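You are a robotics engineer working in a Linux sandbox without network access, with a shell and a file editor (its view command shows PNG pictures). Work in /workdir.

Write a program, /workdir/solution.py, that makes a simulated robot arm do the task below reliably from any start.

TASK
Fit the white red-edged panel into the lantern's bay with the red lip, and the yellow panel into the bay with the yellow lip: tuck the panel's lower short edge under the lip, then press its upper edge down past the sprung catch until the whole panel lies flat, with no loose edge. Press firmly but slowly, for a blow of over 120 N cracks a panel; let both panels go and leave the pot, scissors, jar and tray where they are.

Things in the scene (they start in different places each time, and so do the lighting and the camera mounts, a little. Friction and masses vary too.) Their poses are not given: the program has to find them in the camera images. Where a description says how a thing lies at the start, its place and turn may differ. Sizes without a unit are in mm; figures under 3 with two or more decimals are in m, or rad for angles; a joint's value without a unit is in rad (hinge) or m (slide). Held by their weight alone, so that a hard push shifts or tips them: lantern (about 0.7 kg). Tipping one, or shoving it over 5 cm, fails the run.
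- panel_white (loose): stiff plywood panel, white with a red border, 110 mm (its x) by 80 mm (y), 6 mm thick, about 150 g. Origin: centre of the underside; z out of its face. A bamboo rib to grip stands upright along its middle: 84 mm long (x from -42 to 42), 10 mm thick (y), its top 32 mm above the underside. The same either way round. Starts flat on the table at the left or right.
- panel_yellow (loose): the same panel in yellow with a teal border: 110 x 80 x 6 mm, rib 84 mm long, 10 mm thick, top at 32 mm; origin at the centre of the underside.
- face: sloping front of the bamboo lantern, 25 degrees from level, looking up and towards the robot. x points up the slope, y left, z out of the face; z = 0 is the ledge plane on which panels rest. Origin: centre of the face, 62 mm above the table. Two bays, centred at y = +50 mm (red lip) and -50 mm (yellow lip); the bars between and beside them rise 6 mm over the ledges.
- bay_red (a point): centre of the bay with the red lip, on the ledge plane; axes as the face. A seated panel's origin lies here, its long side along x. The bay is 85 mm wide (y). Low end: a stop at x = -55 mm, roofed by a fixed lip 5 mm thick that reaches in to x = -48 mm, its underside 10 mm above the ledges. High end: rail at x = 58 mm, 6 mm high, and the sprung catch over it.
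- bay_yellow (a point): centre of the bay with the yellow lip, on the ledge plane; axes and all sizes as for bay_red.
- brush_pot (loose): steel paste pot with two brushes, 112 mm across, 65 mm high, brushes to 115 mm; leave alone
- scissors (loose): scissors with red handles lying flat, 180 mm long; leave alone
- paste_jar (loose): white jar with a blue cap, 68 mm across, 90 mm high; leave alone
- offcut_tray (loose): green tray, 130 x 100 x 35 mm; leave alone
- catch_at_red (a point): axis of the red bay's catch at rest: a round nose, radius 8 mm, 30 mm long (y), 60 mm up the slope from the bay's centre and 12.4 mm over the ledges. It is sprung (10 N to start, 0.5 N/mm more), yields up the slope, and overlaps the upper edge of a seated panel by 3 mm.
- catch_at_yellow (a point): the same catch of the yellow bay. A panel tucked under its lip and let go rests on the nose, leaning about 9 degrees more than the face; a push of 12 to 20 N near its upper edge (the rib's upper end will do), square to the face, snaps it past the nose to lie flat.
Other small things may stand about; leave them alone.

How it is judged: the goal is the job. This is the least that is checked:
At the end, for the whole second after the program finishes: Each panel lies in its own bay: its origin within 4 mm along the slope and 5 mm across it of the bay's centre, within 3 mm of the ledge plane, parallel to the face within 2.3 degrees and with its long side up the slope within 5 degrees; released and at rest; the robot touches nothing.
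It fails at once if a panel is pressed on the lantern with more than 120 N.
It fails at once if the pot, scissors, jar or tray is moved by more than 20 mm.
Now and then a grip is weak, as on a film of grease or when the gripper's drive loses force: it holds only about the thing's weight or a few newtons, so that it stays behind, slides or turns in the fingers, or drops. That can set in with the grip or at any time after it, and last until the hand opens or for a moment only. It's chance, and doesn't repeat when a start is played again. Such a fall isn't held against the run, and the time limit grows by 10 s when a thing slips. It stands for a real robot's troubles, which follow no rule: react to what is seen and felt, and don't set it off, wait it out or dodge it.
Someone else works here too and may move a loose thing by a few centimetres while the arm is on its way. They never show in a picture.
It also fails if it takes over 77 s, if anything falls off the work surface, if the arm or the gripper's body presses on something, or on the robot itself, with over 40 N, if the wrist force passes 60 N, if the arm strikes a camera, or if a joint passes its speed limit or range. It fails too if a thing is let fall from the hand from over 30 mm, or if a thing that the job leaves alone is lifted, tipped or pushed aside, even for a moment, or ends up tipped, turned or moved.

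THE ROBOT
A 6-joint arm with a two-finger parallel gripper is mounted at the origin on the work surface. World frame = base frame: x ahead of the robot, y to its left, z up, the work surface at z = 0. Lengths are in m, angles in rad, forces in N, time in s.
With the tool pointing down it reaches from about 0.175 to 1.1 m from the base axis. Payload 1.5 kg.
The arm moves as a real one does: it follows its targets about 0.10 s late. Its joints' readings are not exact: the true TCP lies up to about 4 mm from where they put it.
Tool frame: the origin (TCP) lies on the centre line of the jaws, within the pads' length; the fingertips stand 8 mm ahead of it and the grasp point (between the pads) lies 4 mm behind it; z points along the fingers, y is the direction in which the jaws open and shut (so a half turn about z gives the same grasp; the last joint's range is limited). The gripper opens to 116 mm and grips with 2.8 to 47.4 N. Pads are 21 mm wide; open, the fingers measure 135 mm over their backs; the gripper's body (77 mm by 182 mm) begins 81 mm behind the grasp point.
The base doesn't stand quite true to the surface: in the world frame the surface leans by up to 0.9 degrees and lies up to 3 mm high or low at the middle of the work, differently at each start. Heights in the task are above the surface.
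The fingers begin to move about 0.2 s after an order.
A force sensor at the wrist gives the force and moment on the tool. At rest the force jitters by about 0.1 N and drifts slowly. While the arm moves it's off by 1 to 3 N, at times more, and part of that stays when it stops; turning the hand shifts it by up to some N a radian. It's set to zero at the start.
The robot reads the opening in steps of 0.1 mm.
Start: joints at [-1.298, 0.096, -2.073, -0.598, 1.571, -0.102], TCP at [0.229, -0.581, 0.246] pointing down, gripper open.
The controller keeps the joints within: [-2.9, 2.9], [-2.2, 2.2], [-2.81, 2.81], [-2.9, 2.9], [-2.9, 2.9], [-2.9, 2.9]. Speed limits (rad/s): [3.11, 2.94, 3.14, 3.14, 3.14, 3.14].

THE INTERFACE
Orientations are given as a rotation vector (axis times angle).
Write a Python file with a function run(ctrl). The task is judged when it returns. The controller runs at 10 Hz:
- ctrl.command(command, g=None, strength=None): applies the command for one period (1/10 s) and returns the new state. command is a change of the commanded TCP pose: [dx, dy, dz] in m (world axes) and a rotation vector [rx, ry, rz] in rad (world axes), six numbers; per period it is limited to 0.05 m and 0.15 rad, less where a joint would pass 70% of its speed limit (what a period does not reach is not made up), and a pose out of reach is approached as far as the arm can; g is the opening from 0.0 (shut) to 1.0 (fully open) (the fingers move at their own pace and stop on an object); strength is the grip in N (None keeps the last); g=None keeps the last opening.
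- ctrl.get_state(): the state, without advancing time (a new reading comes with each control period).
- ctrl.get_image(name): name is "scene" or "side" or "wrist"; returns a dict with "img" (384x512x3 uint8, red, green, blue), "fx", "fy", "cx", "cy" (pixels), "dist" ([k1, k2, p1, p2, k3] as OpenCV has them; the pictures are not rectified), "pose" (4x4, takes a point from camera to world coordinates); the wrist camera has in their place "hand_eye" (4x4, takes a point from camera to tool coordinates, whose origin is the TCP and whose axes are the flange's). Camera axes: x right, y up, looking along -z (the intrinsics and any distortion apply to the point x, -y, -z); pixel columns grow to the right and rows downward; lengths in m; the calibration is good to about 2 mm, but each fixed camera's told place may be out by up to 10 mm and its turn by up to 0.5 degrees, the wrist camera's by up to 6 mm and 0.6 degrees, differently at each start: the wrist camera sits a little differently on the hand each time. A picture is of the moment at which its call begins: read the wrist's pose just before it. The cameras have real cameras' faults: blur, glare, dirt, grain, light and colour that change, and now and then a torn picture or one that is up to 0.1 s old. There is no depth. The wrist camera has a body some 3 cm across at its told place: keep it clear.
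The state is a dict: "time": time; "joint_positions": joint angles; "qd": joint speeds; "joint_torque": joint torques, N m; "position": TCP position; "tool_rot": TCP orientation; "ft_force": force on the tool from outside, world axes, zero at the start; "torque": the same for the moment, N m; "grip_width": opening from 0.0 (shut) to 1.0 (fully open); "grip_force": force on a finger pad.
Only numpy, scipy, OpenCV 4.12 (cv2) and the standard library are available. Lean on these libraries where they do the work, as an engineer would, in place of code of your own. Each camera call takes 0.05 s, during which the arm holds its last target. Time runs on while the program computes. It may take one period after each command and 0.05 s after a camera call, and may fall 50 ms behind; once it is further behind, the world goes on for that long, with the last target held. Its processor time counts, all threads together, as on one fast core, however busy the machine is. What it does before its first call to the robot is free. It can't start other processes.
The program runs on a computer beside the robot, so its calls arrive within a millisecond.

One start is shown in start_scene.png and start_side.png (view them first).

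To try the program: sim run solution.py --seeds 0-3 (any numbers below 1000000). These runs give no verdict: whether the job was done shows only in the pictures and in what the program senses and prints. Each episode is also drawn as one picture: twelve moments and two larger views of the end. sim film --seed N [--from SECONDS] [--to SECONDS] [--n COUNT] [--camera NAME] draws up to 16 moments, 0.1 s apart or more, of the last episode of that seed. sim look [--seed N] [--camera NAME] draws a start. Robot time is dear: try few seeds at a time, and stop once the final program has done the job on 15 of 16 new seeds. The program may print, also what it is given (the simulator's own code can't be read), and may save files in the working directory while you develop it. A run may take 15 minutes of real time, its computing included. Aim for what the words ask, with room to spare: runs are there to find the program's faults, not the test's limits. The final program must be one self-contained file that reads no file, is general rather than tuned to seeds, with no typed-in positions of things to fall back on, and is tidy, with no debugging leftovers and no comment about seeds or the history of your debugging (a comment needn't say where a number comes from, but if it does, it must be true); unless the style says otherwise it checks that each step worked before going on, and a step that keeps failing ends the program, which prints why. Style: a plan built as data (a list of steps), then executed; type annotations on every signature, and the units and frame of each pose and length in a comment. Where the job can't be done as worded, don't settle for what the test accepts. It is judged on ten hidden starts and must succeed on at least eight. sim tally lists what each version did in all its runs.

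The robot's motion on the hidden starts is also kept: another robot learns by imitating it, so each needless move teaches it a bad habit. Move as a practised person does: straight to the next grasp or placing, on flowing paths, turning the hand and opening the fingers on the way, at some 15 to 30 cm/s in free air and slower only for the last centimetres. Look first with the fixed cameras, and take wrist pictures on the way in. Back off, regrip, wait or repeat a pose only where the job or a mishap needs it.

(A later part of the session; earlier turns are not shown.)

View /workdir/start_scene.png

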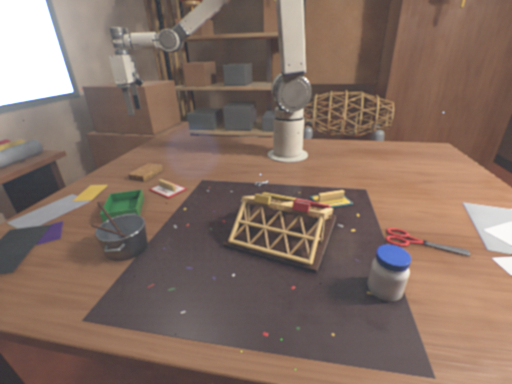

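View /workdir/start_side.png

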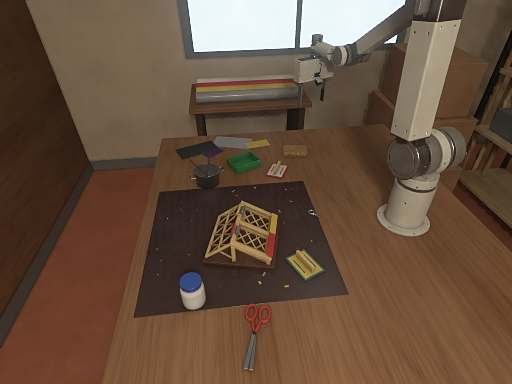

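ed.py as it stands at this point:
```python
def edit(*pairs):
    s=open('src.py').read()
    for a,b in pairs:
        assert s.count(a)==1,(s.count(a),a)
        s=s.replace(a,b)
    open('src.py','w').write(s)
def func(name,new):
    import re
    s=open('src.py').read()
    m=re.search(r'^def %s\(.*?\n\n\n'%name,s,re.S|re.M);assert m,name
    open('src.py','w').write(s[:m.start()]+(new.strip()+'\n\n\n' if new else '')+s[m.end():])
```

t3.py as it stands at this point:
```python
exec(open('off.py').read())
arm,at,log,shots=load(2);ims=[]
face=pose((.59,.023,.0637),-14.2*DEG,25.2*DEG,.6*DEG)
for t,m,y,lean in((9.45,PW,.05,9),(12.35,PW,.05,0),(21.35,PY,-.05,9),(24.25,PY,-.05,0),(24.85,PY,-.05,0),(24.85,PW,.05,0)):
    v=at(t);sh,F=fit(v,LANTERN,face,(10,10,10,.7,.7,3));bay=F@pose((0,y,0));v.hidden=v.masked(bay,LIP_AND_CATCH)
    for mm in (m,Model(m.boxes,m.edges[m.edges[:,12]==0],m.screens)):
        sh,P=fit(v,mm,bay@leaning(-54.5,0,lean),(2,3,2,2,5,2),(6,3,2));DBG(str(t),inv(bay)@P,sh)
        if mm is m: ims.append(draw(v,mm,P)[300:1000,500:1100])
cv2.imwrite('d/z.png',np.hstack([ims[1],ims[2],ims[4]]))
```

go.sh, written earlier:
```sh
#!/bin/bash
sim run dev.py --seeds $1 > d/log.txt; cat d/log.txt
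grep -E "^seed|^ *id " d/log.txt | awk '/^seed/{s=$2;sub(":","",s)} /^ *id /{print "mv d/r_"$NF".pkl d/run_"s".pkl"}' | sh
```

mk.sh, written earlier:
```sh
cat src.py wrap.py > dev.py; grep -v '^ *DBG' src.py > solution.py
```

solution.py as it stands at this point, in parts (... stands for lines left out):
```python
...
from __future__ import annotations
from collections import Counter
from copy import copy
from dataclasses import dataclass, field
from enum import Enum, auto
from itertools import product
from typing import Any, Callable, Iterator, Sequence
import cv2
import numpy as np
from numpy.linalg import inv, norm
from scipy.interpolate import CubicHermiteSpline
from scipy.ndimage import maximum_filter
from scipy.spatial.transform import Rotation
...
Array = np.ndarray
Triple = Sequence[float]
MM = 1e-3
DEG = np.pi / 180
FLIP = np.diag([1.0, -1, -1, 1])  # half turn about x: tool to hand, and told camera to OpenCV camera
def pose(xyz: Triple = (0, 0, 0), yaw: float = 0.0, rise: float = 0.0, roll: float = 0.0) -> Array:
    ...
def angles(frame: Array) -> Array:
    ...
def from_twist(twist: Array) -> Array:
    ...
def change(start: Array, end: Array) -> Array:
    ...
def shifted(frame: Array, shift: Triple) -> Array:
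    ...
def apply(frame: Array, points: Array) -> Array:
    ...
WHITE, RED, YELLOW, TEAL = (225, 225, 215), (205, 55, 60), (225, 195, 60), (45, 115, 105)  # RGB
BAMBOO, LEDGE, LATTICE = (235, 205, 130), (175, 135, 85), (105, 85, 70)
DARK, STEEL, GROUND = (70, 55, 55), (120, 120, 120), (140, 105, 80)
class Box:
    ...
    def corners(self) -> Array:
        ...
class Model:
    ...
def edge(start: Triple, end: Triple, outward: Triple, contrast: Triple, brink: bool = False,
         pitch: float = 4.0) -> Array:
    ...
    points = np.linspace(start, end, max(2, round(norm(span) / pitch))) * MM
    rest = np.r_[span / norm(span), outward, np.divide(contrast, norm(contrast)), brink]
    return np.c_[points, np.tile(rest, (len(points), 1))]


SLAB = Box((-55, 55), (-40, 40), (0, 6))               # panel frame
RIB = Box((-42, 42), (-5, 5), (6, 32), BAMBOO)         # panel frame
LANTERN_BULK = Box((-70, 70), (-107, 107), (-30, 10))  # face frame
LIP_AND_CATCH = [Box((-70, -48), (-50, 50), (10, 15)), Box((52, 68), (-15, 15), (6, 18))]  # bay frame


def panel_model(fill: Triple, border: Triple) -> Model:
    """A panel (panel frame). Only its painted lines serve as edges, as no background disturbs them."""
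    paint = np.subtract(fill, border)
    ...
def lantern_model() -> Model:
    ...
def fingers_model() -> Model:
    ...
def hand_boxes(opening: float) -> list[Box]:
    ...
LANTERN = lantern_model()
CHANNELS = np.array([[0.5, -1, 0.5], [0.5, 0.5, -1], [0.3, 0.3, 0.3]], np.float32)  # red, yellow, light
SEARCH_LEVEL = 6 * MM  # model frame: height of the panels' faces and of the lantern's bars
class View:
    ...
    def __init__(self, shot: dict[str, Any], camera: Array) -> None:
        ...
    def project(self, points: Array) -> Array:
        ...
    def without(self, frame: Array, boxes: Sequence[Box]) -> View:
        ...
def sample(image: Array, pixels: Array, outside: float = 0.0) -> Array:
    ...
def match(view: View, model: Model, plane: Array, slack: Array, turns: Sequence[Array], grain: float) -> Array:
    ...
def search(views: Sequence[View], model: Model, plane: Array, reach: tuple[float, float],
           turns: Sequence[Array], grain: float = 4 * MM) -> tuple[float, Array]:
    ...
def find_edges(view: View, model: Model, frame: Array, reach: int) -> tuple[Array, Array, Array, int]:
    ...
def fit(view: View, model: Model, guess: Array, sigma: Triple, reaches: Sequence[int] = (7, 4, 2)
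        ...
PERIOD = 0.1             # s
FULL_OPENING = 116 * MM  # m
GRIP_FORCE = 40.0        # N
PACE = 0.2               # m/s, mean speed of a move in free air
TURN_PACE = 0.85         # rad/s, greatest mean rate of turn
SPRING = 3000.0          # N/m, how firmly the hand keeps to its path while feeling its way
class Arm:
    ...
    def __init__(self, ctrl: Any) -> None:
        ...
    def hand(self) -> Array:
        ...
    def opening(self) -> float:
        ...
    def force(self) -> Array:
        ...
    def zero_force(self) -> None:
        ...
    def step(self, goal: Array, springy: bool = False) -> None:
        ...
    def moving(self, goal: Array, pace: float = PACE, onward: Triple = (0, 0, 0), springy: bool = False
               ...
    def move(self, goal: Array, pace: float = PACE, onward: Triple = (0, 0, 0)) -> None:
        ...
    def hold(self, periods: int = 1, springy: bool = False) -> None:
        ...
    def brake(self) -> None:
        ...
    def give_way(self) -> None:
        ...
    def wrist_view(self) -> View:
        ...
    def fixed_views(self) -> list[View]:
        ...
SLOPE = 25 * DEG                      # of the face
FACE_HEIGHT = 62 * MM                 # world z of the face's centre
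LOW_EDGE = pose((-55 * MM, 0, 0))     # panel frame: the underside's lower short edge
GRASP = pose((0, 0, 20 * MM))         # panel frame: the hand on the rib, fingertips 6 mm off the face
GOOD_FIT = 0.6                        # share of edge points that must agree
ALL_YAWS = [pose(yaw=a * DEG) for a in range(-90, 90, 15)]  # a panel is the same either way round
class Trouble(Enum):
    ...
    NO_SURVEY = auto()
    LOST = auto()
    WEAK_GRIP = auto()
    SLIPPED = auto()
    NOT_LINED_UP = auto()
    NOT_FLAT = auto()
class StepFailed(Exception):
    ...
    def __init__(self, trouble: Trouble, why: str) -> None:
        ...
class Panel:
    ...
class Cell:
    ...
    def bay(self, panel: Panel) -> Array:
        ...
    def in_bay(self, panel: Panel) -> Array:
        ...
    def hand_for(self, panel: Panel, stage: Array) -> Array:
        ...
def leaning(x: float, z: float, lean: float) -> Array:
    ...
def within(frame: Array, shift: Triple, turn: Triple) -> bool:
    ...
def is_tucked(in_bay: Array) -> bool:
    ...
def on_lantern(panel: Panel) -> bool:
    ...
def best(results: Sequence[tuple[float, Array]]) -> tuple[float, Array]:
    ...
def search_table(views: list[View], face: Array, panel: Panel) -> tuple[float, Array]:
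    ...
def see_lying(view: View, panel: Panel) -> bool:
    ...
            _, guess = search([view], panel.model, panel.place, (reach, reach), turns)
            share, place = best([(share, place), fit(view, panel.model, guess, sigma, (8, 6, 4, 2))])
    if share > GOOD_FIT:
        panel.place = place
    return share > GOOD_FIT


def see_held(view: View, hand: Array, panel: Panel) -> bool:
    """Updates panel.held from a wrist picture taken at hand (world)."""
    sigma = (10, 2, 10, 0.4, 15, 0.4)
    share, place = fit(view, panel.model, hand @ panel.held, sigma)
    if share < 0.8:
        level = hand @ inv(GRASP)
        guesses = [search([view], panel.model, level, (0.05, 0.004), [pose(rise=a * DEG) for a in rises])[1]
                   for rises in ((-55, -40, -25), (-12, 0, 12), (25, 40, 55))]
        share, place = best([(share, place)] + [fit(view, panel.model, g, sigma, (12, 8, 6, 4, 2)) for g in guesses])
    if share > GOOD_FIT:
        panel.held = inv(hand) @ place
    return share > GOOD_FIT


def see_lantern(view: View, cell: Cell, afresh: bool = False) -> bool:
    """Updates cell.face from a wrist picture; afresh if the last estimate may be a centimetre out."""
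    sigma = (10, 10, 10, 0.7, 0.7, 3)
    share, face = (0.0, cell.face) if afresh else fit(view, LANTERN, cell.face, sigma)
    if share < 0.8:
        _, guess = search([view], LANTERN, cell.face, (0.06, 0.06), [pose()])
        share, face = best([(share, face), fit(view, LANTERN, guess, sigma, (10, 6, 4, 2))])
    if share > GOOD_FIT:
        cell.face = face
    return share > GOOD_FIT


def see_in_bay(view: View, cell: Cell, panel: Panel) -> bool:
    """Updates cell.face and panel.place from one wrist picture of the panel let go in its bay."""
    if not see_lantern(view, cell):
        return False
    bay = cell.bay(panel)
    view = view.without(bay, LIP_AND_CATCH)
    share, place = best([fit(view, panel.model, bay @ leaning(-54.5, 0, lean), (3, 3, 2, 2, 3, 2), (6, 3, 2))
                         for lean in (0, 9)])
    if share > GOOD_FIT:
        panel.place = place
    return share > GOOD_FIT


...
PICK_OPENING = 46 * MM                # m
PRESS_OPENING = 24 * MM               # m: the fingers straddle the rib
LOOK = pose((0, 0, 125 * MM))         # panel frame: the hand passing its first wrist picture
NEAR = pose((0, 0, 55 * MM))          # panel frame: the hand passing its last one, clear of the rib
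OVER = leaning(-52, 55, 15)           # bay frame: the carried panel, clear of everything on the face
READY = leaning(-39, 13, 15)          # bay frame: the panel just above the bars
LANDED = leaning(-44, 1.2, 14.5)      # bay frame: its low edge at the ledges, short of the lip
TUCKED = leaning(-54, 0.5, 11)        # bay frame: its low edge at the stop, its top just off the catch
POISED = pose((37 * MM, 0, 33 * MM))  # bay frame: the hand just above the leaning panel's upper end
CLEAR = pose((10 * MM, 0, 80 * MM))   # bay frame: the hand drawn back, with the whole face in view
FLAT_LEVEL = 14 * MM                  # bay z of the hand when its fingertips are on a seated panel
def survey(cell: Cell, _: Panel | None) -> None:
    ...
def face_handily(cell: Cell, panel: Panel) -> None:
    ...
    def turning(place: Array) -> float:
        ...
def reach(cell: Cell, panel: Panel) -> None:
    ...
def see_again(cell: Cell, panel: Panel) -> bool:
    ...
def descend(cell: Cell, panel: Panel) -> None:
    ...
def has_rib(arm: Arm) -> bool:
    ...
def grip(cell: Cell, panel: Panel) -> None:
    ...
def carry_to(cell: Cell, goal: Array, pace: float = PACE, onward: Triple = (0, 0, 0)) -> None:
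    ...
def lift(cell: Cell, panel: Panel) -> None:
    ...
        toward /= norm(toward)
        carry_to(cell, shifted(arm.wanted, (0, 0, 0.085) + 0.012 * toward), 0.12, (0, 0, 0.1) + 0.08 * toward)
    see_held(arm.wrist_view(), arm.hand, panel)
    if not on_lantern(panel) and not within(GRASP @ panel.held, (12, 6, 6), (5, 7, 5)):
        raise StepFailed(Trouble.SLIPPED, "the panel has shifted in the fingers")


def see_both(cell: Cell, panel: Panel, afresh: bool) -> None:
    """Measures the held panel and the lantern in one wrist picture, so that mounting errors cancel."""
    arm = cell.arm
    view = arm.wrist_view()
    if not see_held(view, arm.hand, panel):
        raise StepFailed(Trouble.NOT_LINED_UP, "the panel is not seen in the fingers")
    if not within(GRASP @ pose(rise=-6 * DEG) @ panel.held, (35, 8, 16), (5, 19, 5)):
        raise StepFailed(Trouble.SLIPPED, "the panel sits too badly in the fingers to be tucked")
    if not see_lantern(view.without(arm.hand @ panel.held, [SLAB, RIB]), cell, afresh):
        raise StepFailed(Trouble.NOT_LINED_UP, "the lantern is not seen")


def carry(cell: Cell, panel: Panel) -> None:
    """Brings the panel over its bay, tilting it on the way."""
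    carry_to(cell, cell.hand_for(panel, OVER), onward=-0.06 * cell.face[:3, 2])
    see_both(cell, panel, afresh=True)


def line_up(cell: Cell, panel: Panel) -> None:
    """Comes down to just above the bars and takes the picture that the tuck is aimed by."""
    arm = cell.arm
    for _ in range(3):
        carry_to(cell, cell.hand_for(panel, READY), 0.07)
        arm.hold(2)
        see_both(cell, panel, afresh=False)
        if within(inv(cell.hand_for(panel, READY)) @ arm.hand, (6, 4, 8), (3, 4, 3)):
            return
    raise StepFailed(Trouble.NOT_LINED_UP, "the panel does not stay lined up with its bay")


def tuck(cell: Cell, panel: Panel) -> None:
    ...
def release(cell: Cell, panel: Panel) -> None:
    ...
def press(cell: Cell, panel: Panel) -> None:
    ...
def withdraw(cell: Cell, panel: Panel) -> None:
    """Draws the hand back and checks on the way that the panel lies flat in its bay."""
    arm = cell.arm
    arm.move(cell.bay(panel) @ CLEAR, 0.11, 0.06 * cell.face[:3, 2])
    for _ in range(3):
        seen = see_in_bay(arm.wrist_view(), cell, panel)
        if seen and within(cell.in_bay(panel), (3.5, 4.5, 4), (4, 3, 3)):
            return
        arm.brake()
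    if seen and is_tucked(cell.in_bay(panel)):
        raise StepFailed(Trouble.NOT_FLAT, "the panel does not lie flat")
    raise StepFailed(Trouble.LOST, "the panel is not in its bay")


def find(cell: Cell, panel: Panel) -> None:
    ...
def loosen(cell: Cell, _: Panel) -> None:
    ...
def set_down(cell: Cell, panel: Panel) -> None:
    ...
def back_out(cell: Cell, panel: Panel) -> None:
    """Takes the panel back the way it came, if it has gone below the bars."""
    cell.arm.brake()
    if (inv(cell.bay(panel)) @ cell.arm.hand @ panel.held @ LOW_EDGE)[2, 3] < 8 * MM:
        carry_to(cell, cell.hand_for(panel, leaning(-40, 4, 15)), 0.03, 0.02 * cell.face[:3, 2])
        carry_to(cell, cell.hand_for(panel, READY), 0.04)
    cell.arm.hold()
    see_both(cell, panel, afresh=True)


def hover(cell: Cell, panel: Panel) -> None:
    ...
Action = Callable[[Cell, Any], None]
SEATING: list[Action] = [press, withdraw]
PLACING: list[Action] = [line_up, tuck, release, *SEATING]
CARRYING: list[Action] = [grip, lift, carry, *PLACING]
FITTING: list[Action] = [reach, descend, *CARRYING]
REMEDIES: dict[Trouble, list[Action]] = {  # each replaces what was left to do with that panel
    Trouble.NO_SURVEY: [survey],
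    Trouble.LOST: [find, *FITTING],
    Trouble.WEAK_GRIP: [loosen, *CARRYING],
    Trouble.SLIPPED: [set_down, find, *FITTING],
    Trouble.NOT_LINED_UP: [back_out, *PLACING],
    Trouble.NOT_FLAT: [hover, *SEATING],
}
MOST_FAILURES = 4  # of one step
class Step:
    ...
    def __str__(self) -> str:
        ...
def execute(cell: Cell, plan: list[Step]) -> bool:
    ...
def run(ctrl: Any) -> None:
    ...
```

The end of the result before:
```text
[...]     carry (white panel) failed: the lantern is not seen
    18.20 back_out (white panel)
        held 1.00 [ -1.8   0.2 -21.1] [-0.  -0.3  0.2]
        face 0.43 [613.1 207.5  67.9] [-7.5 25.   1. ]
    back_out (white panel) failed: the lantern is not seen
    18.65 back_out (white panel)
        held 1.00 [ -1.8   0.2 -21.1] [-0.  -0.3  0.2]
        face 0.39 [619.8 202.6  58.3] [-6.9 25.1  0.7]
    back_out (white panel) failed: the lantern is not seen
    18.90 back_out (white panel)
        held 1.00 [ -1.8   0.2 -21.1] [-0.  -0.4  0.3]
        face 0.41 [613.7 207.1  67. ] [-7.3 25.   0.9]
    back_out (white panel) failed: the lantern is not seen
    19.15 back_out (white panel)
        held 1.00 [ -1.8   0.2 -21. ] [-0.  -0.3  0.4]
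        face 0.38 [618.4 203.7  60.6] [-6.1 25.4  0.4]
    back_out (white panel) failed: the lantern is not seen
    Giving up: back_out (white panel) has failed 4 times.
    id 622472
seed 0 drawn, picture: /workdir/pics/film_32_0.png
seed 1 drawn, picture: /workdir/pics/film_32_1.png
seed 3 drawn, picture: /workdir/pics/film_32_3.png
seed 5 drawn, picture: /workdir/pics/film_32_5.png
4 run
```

```bash
cd /workdir; export OMP_NUM_THREADS=1 OPENBLAS_NUM_THREADS=1; cat > kin.py <<'E'
exec(open('off.py').read())
from scipy.optimize import least_squares
logs={s:pickle.load(open(f'd/run_{s}.pkl','rb')) for s in (0,1,3,5)}
print([(round(s['time'],1),round(s['grip_force'],1),round(s['grip_width']*116,1)) for s,_,_ in logs[0][0] if 14.5<s['time']<18])
def TT(s): return from_twist(np.r_[s['position'],s['tool_rot']])
S=[s for l,_ in logs.values() for s,_,_ in l[::6]]
def fk(x,q):
    T=np.eye(4)
    for j in range(6):
        w=x[6*j:6*j+3]/norm(x[6*j:6*j+3]);p=x[6*j+3:6*j+6];E=from_twist(np.r_[0,0,0,w*q[j]]);E[:3,3]=p-E[:3,:3]@p;T=T@E
    return T@from_twist(x[36:])
best_=None
q0=S[0]['joint_positions']
for s2,s3,s4 in product((1,-1),repeat=3):
  R=[(Rotation.from_rotvec(s['tool_rot']),s['joint_positions']) for s in S[::8]]
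  for s5,s6 in product((1,-1),repeat=2):
   for a5 in range(3):
    for a6 in range(3):
     ax=np.array([[0,0,1],[0,s2,0],[0,s3,0],[0,s4,0],np.eye(3)[a5]*s5,np.eye(3)[a6]*s6])
     M=[]
     for r,q in R[:8]:
        A=Rotation.identity()
        for j in range(6): A=A*Rotation.from_rotvec(ax[j]*q[j])
        M.append(A.inv()*r)
     e=max((m*M[0].inv()).magnitude() for m in M)
     if best_ is None or e<best_[0]: best_=(e,ax,M[0])
print(best_[0],best_[1],best_[2].as_matrix())
ax=best_[1]
A=[];b=[]
for s in S:
    R=np.eye(3);row=[np.eye(3)]
    for j in range(6): R=R@Rotation.from_rotvec(ax[j]*s['joint_positions'][j]).as_matrix();row.append(R)
    A.append(np.hstack(row));b.append(s['position'])
A=np.vstack(A);b=np.hstack(b);x=np.linalg.lstsq(A,b,rcond=1e-5)[0];print(x.reshape(-1,3)*1e3,np.abs(A@x-b).max())
off=x.reshape(-1,3);R0=best_[2].as_matrix()
def fk(q):
    R=np.eye(3);p=off[0].copy();Z=[];P=[]
    for j in range(6):
        Z.append(R@ax[j]);P.append(p.copy());R=R@Rotation.from_rotvec(ax[j]*q[j]).as_matrix();p+=R@off[j+1]
    T=np.eye(4);T[:3,:3]=R@R0;T[:3,3]=p;Z=np.array(Z)
    return T,np.r_[np.cross(Z,p-np.array(P)).T,Z.T]
for seed in (3,1):
  log,shots=logs[seed];C=TT(shots[0][1]);Q=[];QC=[]
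  for s,d,g in log:
    C=shifted(C,d[:3]);C[:3,:3]=Rotation.from_rotvec(d[3:]).as_matrix()@C[:3,:3]
    q=np.array(s['joint_positions']);qc=q.copy()
    for _ in range(4): T,J=fk(qc);qc+=np.linalg.solve(J,change(T,C))
    Q.append(q);QC.append(qc)
  Q=np.array(Q);QC=np.array(QC)
  for k in range(1,len(Q)):
    t=log[k][0]['time']
    if seed==3 and 7.2<t<10.4 or seed==1 and 18<t<21: print(round(t,2),'dcmd',((QC[k]-QC[k-1])*1e3).round(1),'dq',((Q[k]-Q[k-1])*1e3).round(1),'err',((.9*QC[k-1]+.1*QC[k]-Q[k])*1e3).round(1))
E
python kin.py
```

```text
[(14.6, 0.0, 46.0), (14.7, 0.0, 46.0), (14.8, 0.0, 37.9), (14.9, 0.0, 25.4), (15.0, 0.0, 12.4), (15.1, 40.0, 9.8), (15.2, 40.0, 9.8), (15.3, 40.0, 9.8), (15.4, 40.0, 9.8), (15.5, 40.0, 9.8), (15.6, 40.0, 9.8), (15.7, 40.0, 9.8), (15.8, 13.7, 10.0), (15.9, 40.0, 9.7), (16.0, 40.0, 9.7), (16.1, 40.0, 9.7), (16.2, 40.0, 9.7), (16.3, 40.0, 9.7), (16.4, 40.0, 9.7), (16.5, 40.0, 9.7), (16.6, 40.0, 9.7), (16.7, 40.0, 9.7), (16.8, 40.0, 9.7), (16.9, 40.0, 9.7), (17.0, 40.0, 9.7), (17.1, 40.0, 9.7), (17.2, 40.0, 9.7), (17.3, 40.0, 9.7), (17.4, 40.0, 9.7), (17.5, 40.0, 9.7), (17.7, 40.0, 9.7), (17.8, 40.0, 9.7), (17.9, 40.0, 9.7), (18.0, 40.0, 9.7)]
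8.777083671441752e-16 [[ 0.  0.  1.]
 [ 0.  1.  0.]
 [ 0. -1.  0.]
 [ 0.  1.  0.]
 [ 0.  0.  1.]
 [-0. -1. -0.]] [[ 0. -1. -0.]
 [-0.  0. -1.]
 [ 1.  0. -0.]]
[[  -0.     -0.    143.51]
 [   0.     15.98  143.52]
 [  -0.     15.98  472.81]
 [  -0.     15.98  493.73]
 [   0.     15.98   84.27]
 [  -0.   -116.66   84.27]
 [  -0.   -116.66    0.  ]] 9.992007221626409e-16
7.23 dcmd [  57.2   59.9    2.8 -116.6  -45.   107.9] dq [  57.8   59.8   -4.7 -130.1  -35.9  118.6] err [  3.9  11.9  -1.4 -12.9  -0.9   4.9]
7.33 dcmd [ 53.2  55.7   8.4 -95.7 -48.7  91.7] dq [  56.8   59.9    0.1 -114.   -44.1  105.5] err [  3.9  11.5   1.8 -13.4  -2.2   5.7]
7.43 dcmd [ 45.9  49.   11.9 -74.  -46.5  73.4] dq [ 52.6  55.7   2.7 -93.3 -47.1  89.3] err [  3.8  10.9   7.9 -13.7  -3.6   6.3]
7.53 dcmd [ 35.6  41.2  13.1 -53.8 -38.6  53.8] dq [ 45.1  48.8  11.  -72.6 -44.3  71.1] err [  3.5  10.3   8.9 -13.   -5.    6.6]
7.63 dcmd [ 22.8  33.1  12.4 -35.8 -25.8  33.2] dq [ 34.7  40.8  13.6 -52.7 -36.1  51.5] err [  3.1   9.9   8.3 -12.3  -6.3   6.9]
7.73 dcmd [  8.6  27.7  12.5 -23.5 -10.6  13.7] dq [ 22.   33.1  12.8 -35.8 -23.6  31.5] err [  2.5   9.4   7.9 -11.1  -7.    6.7]
7.88 dcmd [  1.2  24.2  13.7 -13.4  -1.7   3.6] dq [  9.5  33.   16.5 -29.2 -13.8  17.3] err [ 0.8  3.8  4.1 -4.3 -2.9  2. ]
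7.98 dcmd [ 1.7 22.5 15.8 -7.  -0.2  3.7] dq [  0.1  21.3  14.2 -13.7  -2.5   4.6] err [ 2.   6.5  3.8 -3.3 -1.9  1.1]
8.08 dcmd [ 2.5 21.6 17.1 -2.9  0.4  4.1] dq [ 1.2 24.8 18.  -7.6 -0.7  4.1] err [ 2.5  4.1  1.8 -2.4 -1.3  0.8]
8.18 dcmd [ 2.9 18.4 16.3 -0.3  0.5  4.3] dq [ 2.8 23.2 18.2 -3.6 -0.   4.2] err [ 2.3  2.1  0.6 -1.4 -0.9  0.7]
8.28 dcmd [ 2.5 14.  13.8  1.1  0.5  4. ] dq [ 3.4 18.9 16.4 -0.9  0.   4.2] err [ 1.7  1.1  0.3 -0.7 -0.4  0.7]
8.38 dcmd [1.6 8.9 9.6 1.5 0.5 3. ] dq [ 2.9 13.7 13.4  0.  -0.   3.8] err [1.3 1.  0.2 0.5 0.1 0.9]
8.48 dcmd [0.4 2.8 3.3 1.3 0.5 1.2] dq [ 1.8  8.   8.8  0.  -0.   2.6] err [1.  1.2 0.4 2.  0.6 1.1]
8.58 dcmd [-0.3 -0.5 -0.4  1.1  0.5  0. ] dq [ 0.5  2.4  3.  -0.   0.   1.2] err [0.9 1.3 0.3 3.2 1.1 1. ]
8.68 dcmd [-0.2 -0.2 -0.2  1.2  0.5  0. ] dq [-0.  -0.   0.  -0.   1.1  0.3] err [ 0.6  0.8 -0.1  4.4  0.5  0.7]
8.83 dcmd [-0.9  2.7  1.2  0.7  1.5 -0.3] dq [ 0.  -0.   0.   0.4  1.3  0. ] err [ 0.3  0.9 -0.1  5.1 -0.3  0.7]
8.93 dcmd [-1.8  6.7  2.8 -0.3  3.1 -0.6] dq [-0.   1.8  0.1  2.4  2.   0. ] err [-0.7  2.3  1.1  3.3 -0.6  0.4]
9.03 dcmd [-2.5  8.8  3.6 -2.   3.6 -0.8] dq [ 0.   6.9  2.5  0.4  3.1 -0. ] err [-2.5  2.4  1.5  2.5 -0.5 -0.2]
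9.13 dcmd [-2.5  8.1  2.6 -3.3  3.  -0.8] dq [-1.1  9.5  4.1 -0.   3.1 -0. ] err [-3.9  1.7  0.9  0.4 -0.1 -1. ]
9.23 dcmd [-2.2  4.6 -0.4 -5.   1.6 -0.9] dq [-3.6  8.4  2.7  0.   3.  -1.1] err [-2.8  1.   0.5 -3.1 -0.2 -0.7]
9.33 dcmd [-0.6 -2.4 -2.8  3.8 -0.2 -0.7] dq [-3.4  3.7  0.2 -4.2  2.1 -1.2] err [-1.4  1.2 -0.3 -3.  -0.9 -0.5]
9.43 dcmd [  0.5 -10.1  -4.3  19.5  -1.2  -0.5] dq [-1.7 -0.2 -0.   0.2 -0.  -1. ] err [-0.3 -1.7 -3.2  2.2 -1.2 -0.1]
9.53 dcmd [  1.1 -13.   -4.5  27.2  -1.5  -0.4] dq [-0.3 -7.  -0.7 16.6 -0.2 -0.8] err [ 0.6 -5.1 -6.8  6.  -2.3  0.2]
9.63 dcmd [  1.  -12.4  -3.9  25.9  -1.4  -0.3] dq [ -0.  -13.1  -4.1  28.   -1.5  -0.4] err [ 1.7 -4.9 -7.2  5.1 -2.2  0.3]
9.73 dcmd [ 1.  -4.6 -1.8 11.1 -0.8 -0. ] dq [  0.  -13.1  -7.1  26.4  -2.   -0.5] err [ 2.7 -3.4 -3.9  3.1 -1.6  0.5]
9.83 dcmd [ 0.9  0.9  0.5 -0.3 -0.   0.1] dq [-0.  -6.9 -3.9  8.7 -0.9 -0.3] err [ 3.8 -0.6 -1.6  4.4 -1.5  0.8]
9.93 dcmd [1.  1.9 1.9 0.1 0.1 0.2] dq [ 0.  -0.7 -0.2  1.6 -0.2  0. ] err [ 4.6  1.2 -0.7  2.5 -1.2  0.8]
10.03 dcmd [ 1.   1.8  1.9 -0.2  0.2  0.2] dq [ 0.5  0.   0.   0.8 -0.7 -0. ] err [ 5.1  3.1  1.1  1.7 -0.4  1. ]
10.13 dcmd [ 0.8  2.   1.9 -0.5  0.4  0.1] dq [ 2.1  0.  -0.1  0.9  0.   0. ] err [ 4.   4.9  3.1  0.6 -0.2  1.2]
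10.23 dcmd [ 0.2  1.9  1.5 -1.1  0.4  0.2] dq [ 2.1  1.2  0.  -0.   0.   0. ] err [2.7 5.7 4.9 0.1 0.2 1.3]
10.38 dcmd [ -0.4 -11.1   4.6  25.1   0.2  -0.3] dq [ 1.4  2.9  2.2  4.1  0.  -0. ] err [ 1.4  3.3  4.5 -2.6  0.5  1.4]
18.06 dcmd [-34.9  42.1   7.4 -63.3  20.7  -3.3] dq [-41.4  42.6   0.  -69.5  23.5  -6.1] err [ 2.3 11.8  6.9 -9.7  1.4 -0.4]
18.16 dcmd [-27.4  39.8   9.3 -54.5  16.6  -0.8] dq [-34.4  42.1   3.5 -61.9  20.1  -3.1] err [  2.6  11.6  10.9 -10.2   1.7  -0.3]
18.26 dcmd [-19.4  35.8  10.  -44.3  12.    0.9] dq [-26.8  39.6   9.3 -53.5  16.   -0.8] err [  2.8  11.3  11.  -10.2   1.8  -0.1]
18.36 dcmd [-10.9  30.4   9.6 -32.9   6.8   1.9] dq [-18.8  35.5  10.5 -43.   11.3   0. ] err [  3.1  11.   10.4 -10.3   2.    0.9]
18.46 dcmd [ -0.8  27.4  11.2 -24.    2.4   2.6] dq [-10.   30.7  10.1 -32.6   6.5  -0. ] err [ 3.2 10.5 10.1 -9.7  1.8  2.8]
18.61 dcmd [  4.9  25.4  12.5 -16.8  -1.3   4. ] dq [ -1.4  34.2  16.8 -30.    3.7   4.3] err [ 4.4  3.5  4.7 -3.1  0.2  1.2]
18.71 dcmd [  6.4  24.5  13.5 -12.7  -3.1   4.6] dq [  2.3  22.9  13.7 -17.   -0.    4.2] err [ 7.1  6.   3.6 -2.5 -1.3  1.1]
18.81 dcmd [ 7.5 24.2 14.2 -9.7 -4.2  4.9] dq [  7.7  26.8  15.6 -12.9  -2.    4.8] err [ 5.9  3.6  1.5 -1.9 -2.5  0.9]
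18.91 dcmd [ 6.7 21.3 13.5 -7.2 -4.5  4.6] dq [  9.5  25.7  15.  -10.   -4.6   4.9] err [ 3.9  1.8  0.6 -1.4 -2.1  0.8]
19.01 dcmd [ 4.9 16.6 11.5 -5.  -3.7  3.9] dq [ 8.2 21.7 13.6 -7.5 -4.6  4.6] err [ 2.3  0.9  0.3 -0.9 -2.   0.8]
19.11 dcmd [ 2.6 10.8  8.  -2.8 -2.5  2.7] dq [ 5.6 16.2 11.2 -5.1 -3.8  3.8] err [ 1.3  0.8  0.3 -0.6 -1.8  0.8]
19.21 dcmd [ 0.3  3.5  2.7 -0.7 -1.   1. ] dq [ 2.7  9.7  7.5 -2.8 -2.5  2.5] err [ 1.   1.1  0.3 -0.5 -1.7  0.9]
19.31 dcmd [-0.9 -0.4 -0.4  0.3 -0.   0. ] dq [ 0.4  3.1  2.5 -1.  -1.1  1.1] err [ 0.8  1.2  0.1 -0.1 -1.5  0.8]
19.41 dcmd [-0.6 -0.2 -0.2  0.3  0.1 -0. ] dq [ 0.  -0.   0.  -0.2 -0.2  0.3] err [-0.   0.8 -0.3  0.3 -1.3  0.5]
19.56 dcmd [-0.3  2.4  0.9 -0.8 -0.1  0.1] dq [ 0.   0.   0.  -0.  -0.1  0.1] err [-0.6  0.9 -0.4  0.5 -1.1  0.4]
19.66 dcmd [ 0.1  6.4  2.5 -2.7 -0.5  0.4] dq [-0.   1.3  0.  -1.2 -0.3  0.2] err [-0.9  2.4  0.6  0.7 -1.   0.4]
19.76 dcmd [ 0.3  8.7  3.3 -3.9 -0.7  0.4] dq [ 0.   6.4  1.9 -2.9 -0.5  0.3] err [-0.8  2.6  1.2  0.7 -1.1  0.4]
19.86 dcmd [ 0.2  9.1  3.3 -4.5 -0.6  0.2] dq [-0.   9.6  3.9 -3.7 -0.6  0.4] err [-0.5  1.8  0.7  0.5 -1.1  0.5]
19.96 dcmd [-0.1  7.3  1.7 -4.7 -0.2 -0.2] dq [-0.   9.7  3.5 -4.4 -0.5  0.1] err [-0.3  1.1  0.3  0.4 -1.1  0.5]
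20.06 dcmd [-0.8  3.4 -1.  -4.1  0.4 -0.8] dq [ 0.   7.2  1.5 -4.4 -0.1 -0. ] err [-0.4  0.8  0.2  0.2 -1.2  0.3]
20.16 dcmd [-0.3 -2.7 -2.7  5.9 -2.3 -2.2] dq [-0.   2.7 -0.  -2.  -0.4  0. ] err [-1.2  0.9 -1.  -0.9 -0.6 -0.6]
20.26 dcmd [ 1.1 -7.8 -2.5 19.3 -6.6 -3.5] dq [-0.  -0.1  0.   0.9 -3.2 -1.9] err [-1.3 -2.3 -3.7  5.4 -0.1 -1. ]
20.36 dcmd [  1.8 -10.7  -2.5  26.7  -8.1  -3.7] dq [-0.  -5.8 -0.1 18.6 -5.6 -3.9] err [-0.1 -4.5 -6.1  6.9 -1.3 -0.7]
20.46 dcmd [  2.1 -11.8  -3.   24.9  -7.2  -2.6] dq [ -0.  -13.   -2.8  28.6  -8.3  -3.8] err [ 1.8 -2.3 -5.8  4.8 -1.  -0.5]
20.56 dcmd [ 1.5 -4.2 -1.4 10.3 -3.  -1.1] dq [  0.  -12.3  -6.4  26.1  -6.5  -2.7] err [ 3.8 -1.  -2.3  2.1 -1.3 -0.3]
20.66 dcmd [ 1.3  0.9  0.5 -0.9 -0.1  0. ] dq [-0.  -5.7 -2.9  7.7 -2.1 -1.1] err [ 5.3  0.9 -0.6  3.6 -2.  -0.2]
20.76 dcmd [ 1.7  1.6  1.7 -0.4 -0.4  0.2] dq [ 1.1 -0.3 -0.   0.9 -1.4 -0.4] err [ 5.5  2.2  0.1  1.8 -0.7  0.2]
20.86 dcmd [ 1.1  1.6  1.6 -0.5  0.1  0.2] dq [ 2.7 -0.  -0.   1.2 -0.2 -0. ] err [ 4.4  3.8  1.8  0.2 -0.8  0.4]
20.96 dcmd [ 0.3  1.8  1.5 -1.3  0.2  0.2] dq [ 2.5 -0.  -0.  -0.   0.  -0. ] err [ 2.9  5.4  3.4 -0.4 -0.8  0.6]
```

```bash
cd /workdir; python - <<'E'
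from ed import *
func('see_lantern','''
def see_lantern(view: View, cell: Cell, roll: float = 0.7) -> bool:
    """Updates cell.face from a wrist picture; roll: how far (degrees) its last estimate may be out."""
    for panel in cell.panels:
        if panel.seated:
            view = view.without(cell.bay(panel), [PANEL_FIELD, RIB])
    sigma = (10, 10, 10, roll, 0.7, 3)
    share, face = fit(view, LANTERN, cell.face, sigma)
    for reach in (0.025, 0.06):
        if share < 0.75:
            _, guess = search([view], LANTERN, cell.face, (reach, reach), [pose()])
            share, face = best([(share, face), fit(view, LANTERN, guess, sigma, (10, 6, 4, 2))])
    DBG("face", face, share)
    if share > GOOD_FIT:
        cell.face = face
    return share > GOOD_FIT
''')
edit(('''def see_held(view: View, hand: Array, panel: Panel) -> bool:''','''def see_held(view: View, hand: Array, panel: Panel) -> bool:'''),
('sigma = (10, 2, 10, 0.4, 15, 0.4)','sigma = (10, 2, 10, 0.1, 15, 0.4)'),
('''def see_both(cell: Cell, panel: Panel, afresh: bool) -> None:
    """Measures the held panel and the lantern in one wrist picture, so that mounting errors cancel."""''',
'''def see_both(cell: Cell, panel: Panel, roll: float = 0.7) -> None:
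    """Measures the held panel and the lantern in one wrist picture, so that mounting errors cancel.

    roll: how far (degrees) the estimate of the lantern's roll is free to change.
    """'''),
('cell, afresh):','cell, roll):'),
('''    see_both(cell, panel, afresh=True)


def line_up''','''    see_both(cell, panel)


def line_up'''),('see_both(cell, panel, afresh=True)','see_both(cell, panel)'),
('see_both(cell, panel, afresh=False)','see_both(cell, panel, roll=0.05)  # a late change of roll would make the sticky joints swerve'),
('''    not_at:''','''    seated: bool = False
    not_at:'''),
('''(4, 3, 3)):
''','''(4, 3, 3)):
            panel.seated = True
'''),
('LANTERN_BULK = ','PANEL_FIELD = Box((-44, 49), (-34, 34), (6, 6))        # panel frame\nLANTERN_BULK = '))
E
sh mk.sh; cat > summ.py <<'E'
import re,sys
import numpy as np
num=lambda l:[float(x) for x in re.findall(r'-?\d+\.\d*',l)]
T=[];P=[]
def flush():
    global T,P
    if T:
        A=np.array(T);print('      TUCK y(z<8..) %s  ymax %.1f Fmax %s end %s'%(A[(A[:,2]<9)&(A[:,2]>3.3),1],abs(A[:,1]).max(),abs(A[:,6:]).max(0),A[-1,:3]))
    if P:
        A=np.array(P);print('      PRESS Fmax %s end %s n %d'%(abs(A[:,6:]).max(0),A[-1,[0,1,2,8]],len(A)))
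    T=[];P=[]
line=''
for l in open('d/log.txt'):
    s=l.strip()
    if s.startswith('tuck ['): T.append(num(s))
    elif s.startswith('press ['): P.append(num(s))
    elif re.match(r'\d+\.\d+ \w+',s): flush();print('  '+s.split(' (')[0],end='') if 'grip' not in s else 0
    elif 'drawn' in s or s.startswith('id ') or s=='printed:': pass
    else:
        flush()
        m=re.match(r'(mount|face|white|yellow|lying|held|in bay|found)',s)
        print('   '+re.sub(' +',' ',s) if m else l.rstrip())
E
./go.sh 5,0,4,6 >/dev/null; python summ.py
```

```text
seed 5: ran (25.18 s, 0.13 s of it while the program computed)
  peaks (forces smoothed over 0.04 s; joint_speed as a share of its limit): {'wrist_N': 14.42, 'joint_speed': 0.37}
  0.00 survey   mount 0.98 [-3.9 1.2 1.9] [ 0.2 -0. 0.1]
   face 0.59 0.87 [591.2 143.4 62.2] [-7.4 25.1 0. ]
   white 0.76 [370. 364. 0.] [60. -0. 0.]
   yellow 0.78 [ 390. -320. 0.] [-15. -0. 0.]
  0.10 reach   lying 1.00 [ 387.5 -334.3 -2.4] [-18.5 0.1 0.3]
  1.98 descend   lying 1.00 [ 387.6 -334.4 -3.1] [-18.5 -0. 0.6]
  3.88 lift   held 1.00 [ -0.1 0.2 -20.4] [-0. -0. 0.]
  4.58 carry   held 1.00 [ 0.1 0.1 -20.1] [ 0. -0.5 0. ]
   face 0.85 [592.7 145.9 65.3] [-7.6 25. 0.4]
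  6.93 line_up   held 1.00 [ 0. 0.1 -20.2] [-0. -0.4 0. ]
   face 0.99 [593. 145.9 65. ] [-7.6 24.9 0.4]
  7.78 tuck      TUCK y(z<8..) [-1.1 -0.5]  ymax 2.6 Fmax [2.2 2.1 4.1] end [-54.5   1.8   2.7]
  9.03 release   face 0.93 [592.6 146.1 64.8] [-7.7 25. 0.7]
   in bay 1.00 [-0.2 -1.6 8.5] [-0.2 7.7 -0.4]
  9.43 press      PRESS Fmax [ 7.5  1.6 13.3] end [26.4 -2.8 14.4 10.8] n 14
  11.58 withdraw   face 0.87 [593.4 146. 65. ] [-7.4 25.1 0.8]
   in bay 1.00 [ 0.3 -1.6 0.3] [-0. -0.3 0.3]
  12.28 reach   lying 1.00 [373.4 366.9 7.4] [60.8 0.8 0.1]
  14.03 descend   lying 1.00 [373.4 367. 6.6] [60.8 0.8 0.2]
  15.83 lift   held 1.00 [ -1.8 0. -21.2] [-0.1 -0.2 -0. ]
  16.53 carry   held 1.00 [ -1.8 0.2 -21.1] [-0.1 -0.4 0. ]
   face 0.88 [593.9 146.5 64.9] [-7.5 25.1 0.8]
  18.18 line_up   held 1.00 [ -1.9 0.2 -21.2] [-0.1 -0.5 0. ]
   face 0.93 [593.8 146.6 65. ] [-7.5 25. 0.8]
  19.13 tuck      TUCK y(z<8..) [0.3]  ymax 1.9 Fmax [4.8 1.1 8.1] end [-54.7  -1.1   2.2]
  20.28 release   face 0.91 [593. 146.3 65. ] [-7.3 25.1 1. ]
   in bay 1.00 [ 0.3 -0.8 9.4] [-0.1 9. 0. ]
  20.68 press      PRESS Fmax [ 6.3  1.8 14.8] end [27.6 -1.8 14.7 12.3] n 14
  22.83 withdraw   face 0.88 [593.1 146.5 65.4] [-7.3 25.2 1. ]
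   in bay 1.00 [ 0.5 -0.8 0.4] [-0. -0.1 0.3]
    Both panels lie flat in their bays.
seed 0: ran (24.58 s, 0.13 s of it while the program computed)
  peaks (forces smoothed over 0.04 s; joint_speed as a share of its limit): {'wrist_N': 13.8, 'joint_speed': 0.55}
  0.00 survey   mount 0.98 [ 3.5 1.3 -2.5] [-0.4 0. -0.2]
   face 0.79 0.97 [575.5 -5.3 62.1] [-16.8 24.9 0.6]
   white 0.68 [ 418. -172. 0.] [ 0. -0. 0.]
   yellow 0.80 [466. 284. 0.] [-75. -0. 0.]
  0.10 reach   lying 0.93 [ 423.1 -179.8 7.6] [ 1.7 -0.2 0.6]
  2.68 descend   lying 0.91 [ 423.2 -180.2 5.9] [ 1.7 -0.1 0.8]
  4.48 lift   held 0.91 [ -1.2 0.4 -21.5] [-0.2 -0.1 0. ]
  5.18 carry   held 0.91 [ -0.9 0.4 -21. ] [-0.3 0.3 0. ]
   face 0.91 [579.5 -8.8 67.3] [-16.9 24.9 1. ]
  6.53 line_up   held 0.91 [ -1.1 0.3 -21.5] [-0.3 0.2 0. ]
   face 0.98 [580. -9.4 66.4] [-16.9 25. 1. ]
  7.48 tuck      TUCK y(z<8..) [0.1 0.4]  ymax 2.6 Fmax [ 6.6  1.3 10.3] end [-53.5   2.4   3.2]
  8.73 release   face 0.97 [576.1 -7.6 66.4] [-16.3 25.1 1.1]
   in bay 0.96 [ 0.4 -0.3 9.5] [-0. 8.8 -0. ]
  9.13 press      PRESS Fmax [ 7.2  2.1 14.6] end [24.5 -2.3 14.2 10. ] n 14
  11.18 withdraw   face 0.89 [576. -7.3 66.8] [-16.5 25. 1.1]
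   in bay 0.93 [ 2.5 -0.3 2.6] [-0.1 2.2 0.3]
  11.88 reach   lying 0.96 [470.2 287. 11.9] [-77.8 -0.4 0.2]
  13.23 descend   lying 0.92 [470. 287.3 10. ] [-78. -0.5 0.7]
  15.03 lift   held 0.83 [ -1.3 0.2 -19.8] [-0.2 -0.9 -0. ]
  15.73 carry   held 0.91 [ -0.9 0.4 -21. ] [-0.1 -0.2 0. ]
   face 0.98 [576.3 -7.8 67.2] [-16.5 24.9 0.9]
  17.48 line_up   held 0.91 [ -1. 0.3 -21.2] [-0.1 -0.3 0. ]
   face 0.99 [576.6 -8.1 66.6] [-16.5 25.1 0.9]
  18.33 tuck      TUCK y(z<8..) [-0.7 -0.7]  ymax 0.8 Fmax [ 7.2  0.6 10.2] end [-54.5   0.8   2.5]
  19.58 release   face 0.92 [574.8 -7.4 66.6] [-16.8 25. 0.8]
   in bay 0.97 [0.2 0.7 9.1] [-0.1 8.8 -0.1]
  19.98 press      PRESS Fmax [ 7.6  1.1 14.6] end [26.6  2.3 14.2 12.3] n 15
  22.23 withdraw   face 0.91 [574.9 -7.6 67. ] [-16.5 25.2 0.8]
   in bay 0.92 [2.3 0.8 2.3] [-0.1 2.4 0.4]
    Both panels lie flat in their bays.
seed 4: ran (25.21 s, 0.16 s of it while the program computed)
  peaks (forces smoothed over 0.04 s; joint_speed as a share of its limit): {'wrist_N': 14.4, 'joint_speed': 0.52}
  0.00 survey   mount 0.99 [-0.8 -0.1 3.8] [-0.3 0. -0.1]
   face 0.77 0.92 [601. -73.2 62.2] [-13.9 24.9 -0.6]
   white 0.53 [ 554. -296. 0.] [45. -0. 0.]
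   yellow 0.86 [426. 224. 0.] [60. -0. 0.]
  0.10 reach   lying 1.00 [ 555. -299.7 7. ] [46.2 -0.9 0.5]
  2.71 descend   lying 1.00 [ 555.2 -299.7 6. ] [46.2 -0.8 0.4]
  4.51 lift   held 1.00 [ -0.2 0.2 -20.5] [0. 0.2 0. ]
  5.21 carry   held 1.00 [ -0. 0.3 -19.7] [0.1 0.2 0. ]
   face 0.99 [601.2 -76.3 66.4] [-14. 24.6 -0.4]
  6.76 line_up   held 1.00 [ -0.1 0.2 -20.1] [0.1 0.4 0. ]
   face 0.99 [601.5 -76.5 65.9] [-14.1 24.6 -0.3]
  7.61 tuck      TUCK y(z<8..) [-0.7 -0.6]  ymax 1.0 Fmax [ 5.   1.6 10.4] end [-54.9   0.7   3.1]
  8.86 release   face 0.99 [599.9 -76.1 65.8] [-13.8 24.6 -0.3]
   in bay 1.00 [-0.1 0.7 9.2] [-0.1 7.6 0.3]
  9.26 press      PRESS Fmax [ 7.   2.5 13.1] end [27.7  0.2 14.8 10. ] n 14
  11.41 withdraw   face 0.89 [600.3 -75.7 66.2] [-13.9 24.8 -0.3]
   in bay 1.00 [0.8 1.2 1. ] [-0. 0.3 0.7]
  12.11 reach   lying 1.00 [424.5 226.1 5.7] [61.7 -0.2 0.2]
  13.76 descend   lying 1.00 [424.7 226.1 4.7] [61.7 -0.6 0.2]
  15.56 lift   held 1.00 [ -1.8 0.2 -21.4] [ 0. 0.1 -0. ]
  16.26 carry   held 1.00 [ -1.7 0.3 -21. ] [0.1 0.1 0. ]
   face 0.92 [600.2 -76.3 66. ] [-14. 24.7 -0.3]
  18.11 line_up   held 1.00 [ -1.8 0.3 -21.2] [0.1 0. 0. ]
   face 1.00 [600.4 -76.4 65.6] [-13.9 24.6 -0.4]
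  19.06 tuck      TUCK y(z<8..) [1.4 1.3]  ymax 1.6 Fmax [2.1 0.6 5.8] end [-55.1  -1.5   2.3]
  20.31 release   face 0.99 [599.1 -76. 65.7] [-14.2 24.7 -0.5]
   in bay 1.00 [-0.1 -1.8 8.5] [-0. 7.7 0. ]
  20.71 press      PRESS Fmax [ 6.9  0.6 14.7] end [27.8 -1.5 14.7 10.8] n 14
  22.86 withdraw   face 0.97 [599.6 -76.1 66. ] [-14. 24.9 -0.4]
   in bay 1.00 [ 0.5 -1.7 0.3] [ 0. -0. 0.5]
    Both panels lie flat in their bays.
seed 6: ran (26.05 s, 0.2 s of it while the program computed)
  peaks (forces smoothed over 0.04 s; joint_speed as a share of its limit): {'wrist_N': 13.95, 'joint_speed': 0.52}
  0.00 survey   mount 1.00 [ 0.5 1.5 -5. ] [-0.2 0. -0.1]
   face 0.71 0.94 [541.7 51.6 64.1] [-4.8 24.9 1.6]
   white 0.64 [470. 428. 0.] [-90. -0. 0.]
   yellow 0.72 [ 546. -404. 0.] [-60. -0. 0.]
  0.10 reach   lying 1.00 [ 550.4 -406.2 3.8] [-65. -0.4 -0.2]
  2.25 descend   lying 1.00 [ 550.3 -406.4 3.1] [-65. -0.6 -0.7]
  4.05 lift   held 1.00 [ -0. 0.1 -19.9] [-0. -0. 0.]
  4.75 carry   held 1.00 [ 0.6 0.3 -19.1] [0. 0.2 0. ]
   face 0.99 [545. 47.5 65.7] [-4.1 24.5 0.9]
  6.80 line_up   held 1.00 [ 0.4 0.3 -19.3] [ 0. -0. 0.]
   face 1.00 [545.2 47.5 65.3] [-4.2 24.5 0.9]
  7.75 tuck      TUCK y(z<8..) [-0.3 -0.1]  ymax 0.4 Fmax [ 6.7  0.9 10.7] end [-54.3   0.4   2.8]
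  9.00 release   face 0.99 [544.1 48. 65.7] [-4.3 24.3 0.2]
   in bay 1.00 [-0. -0.4 8.7] [-0.1 8.3 0.1]
  9.40 press      PRESS Fmax [ 5.7  0.4 13.8] end [25.5 -0.2 14.7 11.2] n 14
  11.55 withdraw   face 0.98 [544.4 47.9 66.2] [-4.1 24.4 0.4]
   in bay 1.00 [ 0.6 -0.3 0.7] [-0.1 -0.4 0. ]
  12.25 reach   lying 1.00 [469.9 423.5 7.4] [-84.1 -0.6 -0.3]
  14.50 descend   lying 1.00 [469.8 423.4 6.7] [-84.2 -0.8 -0.4]
  16.30 lift   held 1.00 [ -1. 0. -19.4] [ 0.1 0.3 -0. ]
  17.00 carry   held 0.95 [ -0.5 0.3 -18.7] [ 0.1 0.2 -0. ]
   face 1.00 [544.8 49. 66.5] [-4.1 24.4 0.3]
  18.95 line_up   held 0.99 [ -0.6 0.3 -19. ] [0.1 0.1 0. ]
   face 0.99 [545.2 48.4 65.8] [-4.2 24.4 0.4]
  19.90 tuck      TUCK y(z<8..) [0.4 0.6]  ymax 0.6 Fmax [4.6 0.8 8.9] end [-54.5  -0.4   2.1]
  21.15 release   face 0.98 [543.9 48.3 65.8] [-3.9 24.4 0.2]
   in bay 1.00 [ 0.1 -0.3 9.3] [-0. 8.4 0.1]
  21.55 press      PRESS Fmax [ 7.4  0.8 13.4] end [26.5 -0.7 14.5 10.2] n 14
  23.70 withdraw   face 1.00 [544.6 48.6 66.2] [-4.1 24.4 0.3]
   in bay 1.00 [ 0.5 -0.3 1. ] [-0. -0.2 -0. ]
    Both panels lie flat in their bays.
4 run
```

```bash
cd /workdir; export OMP_NUM_THREADS=1 OPENBLAS_NUM_THREADS=1; cat > t3.py <<'E'
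exec(open('off.py').read())
arm,at,log,shots=load(0);ims=[]
face=pose((.576,-.0073,.0668),-16.5*DEG,25*DEG,1*DEG)
for t,m,y,lean in((11.85,PW,.05,0),(22.9,PY,-.05,0)):
    v=at(t);sh,F=fit(v,LANTERN,face,(10,10,10,.7,.7,3));bay=F@pose((0,y,0));v=v.without(bay,LIP_AND_CATCH)
    sh,P=fit(v,m,bay@leaning(-54.5,0,lean),(3,3,2,2,3,2),(6,3,2));DBG(str(t),inv(bay)@P,sh)
    ims.append(draw(v,m,P,4)[350:1350,600:1500])
cv2.imwrite('d/z.png',np.hstack(ims))
E
python t3.py
```

View /workdir/d/z.png

```text
    11.85 0.93 [ 2.  -0.3  1.8] [-0.1  1.  -0.2]
    22.9 0.92 [1.6 0.8 1.6] [0.  0.4 0.1]
```

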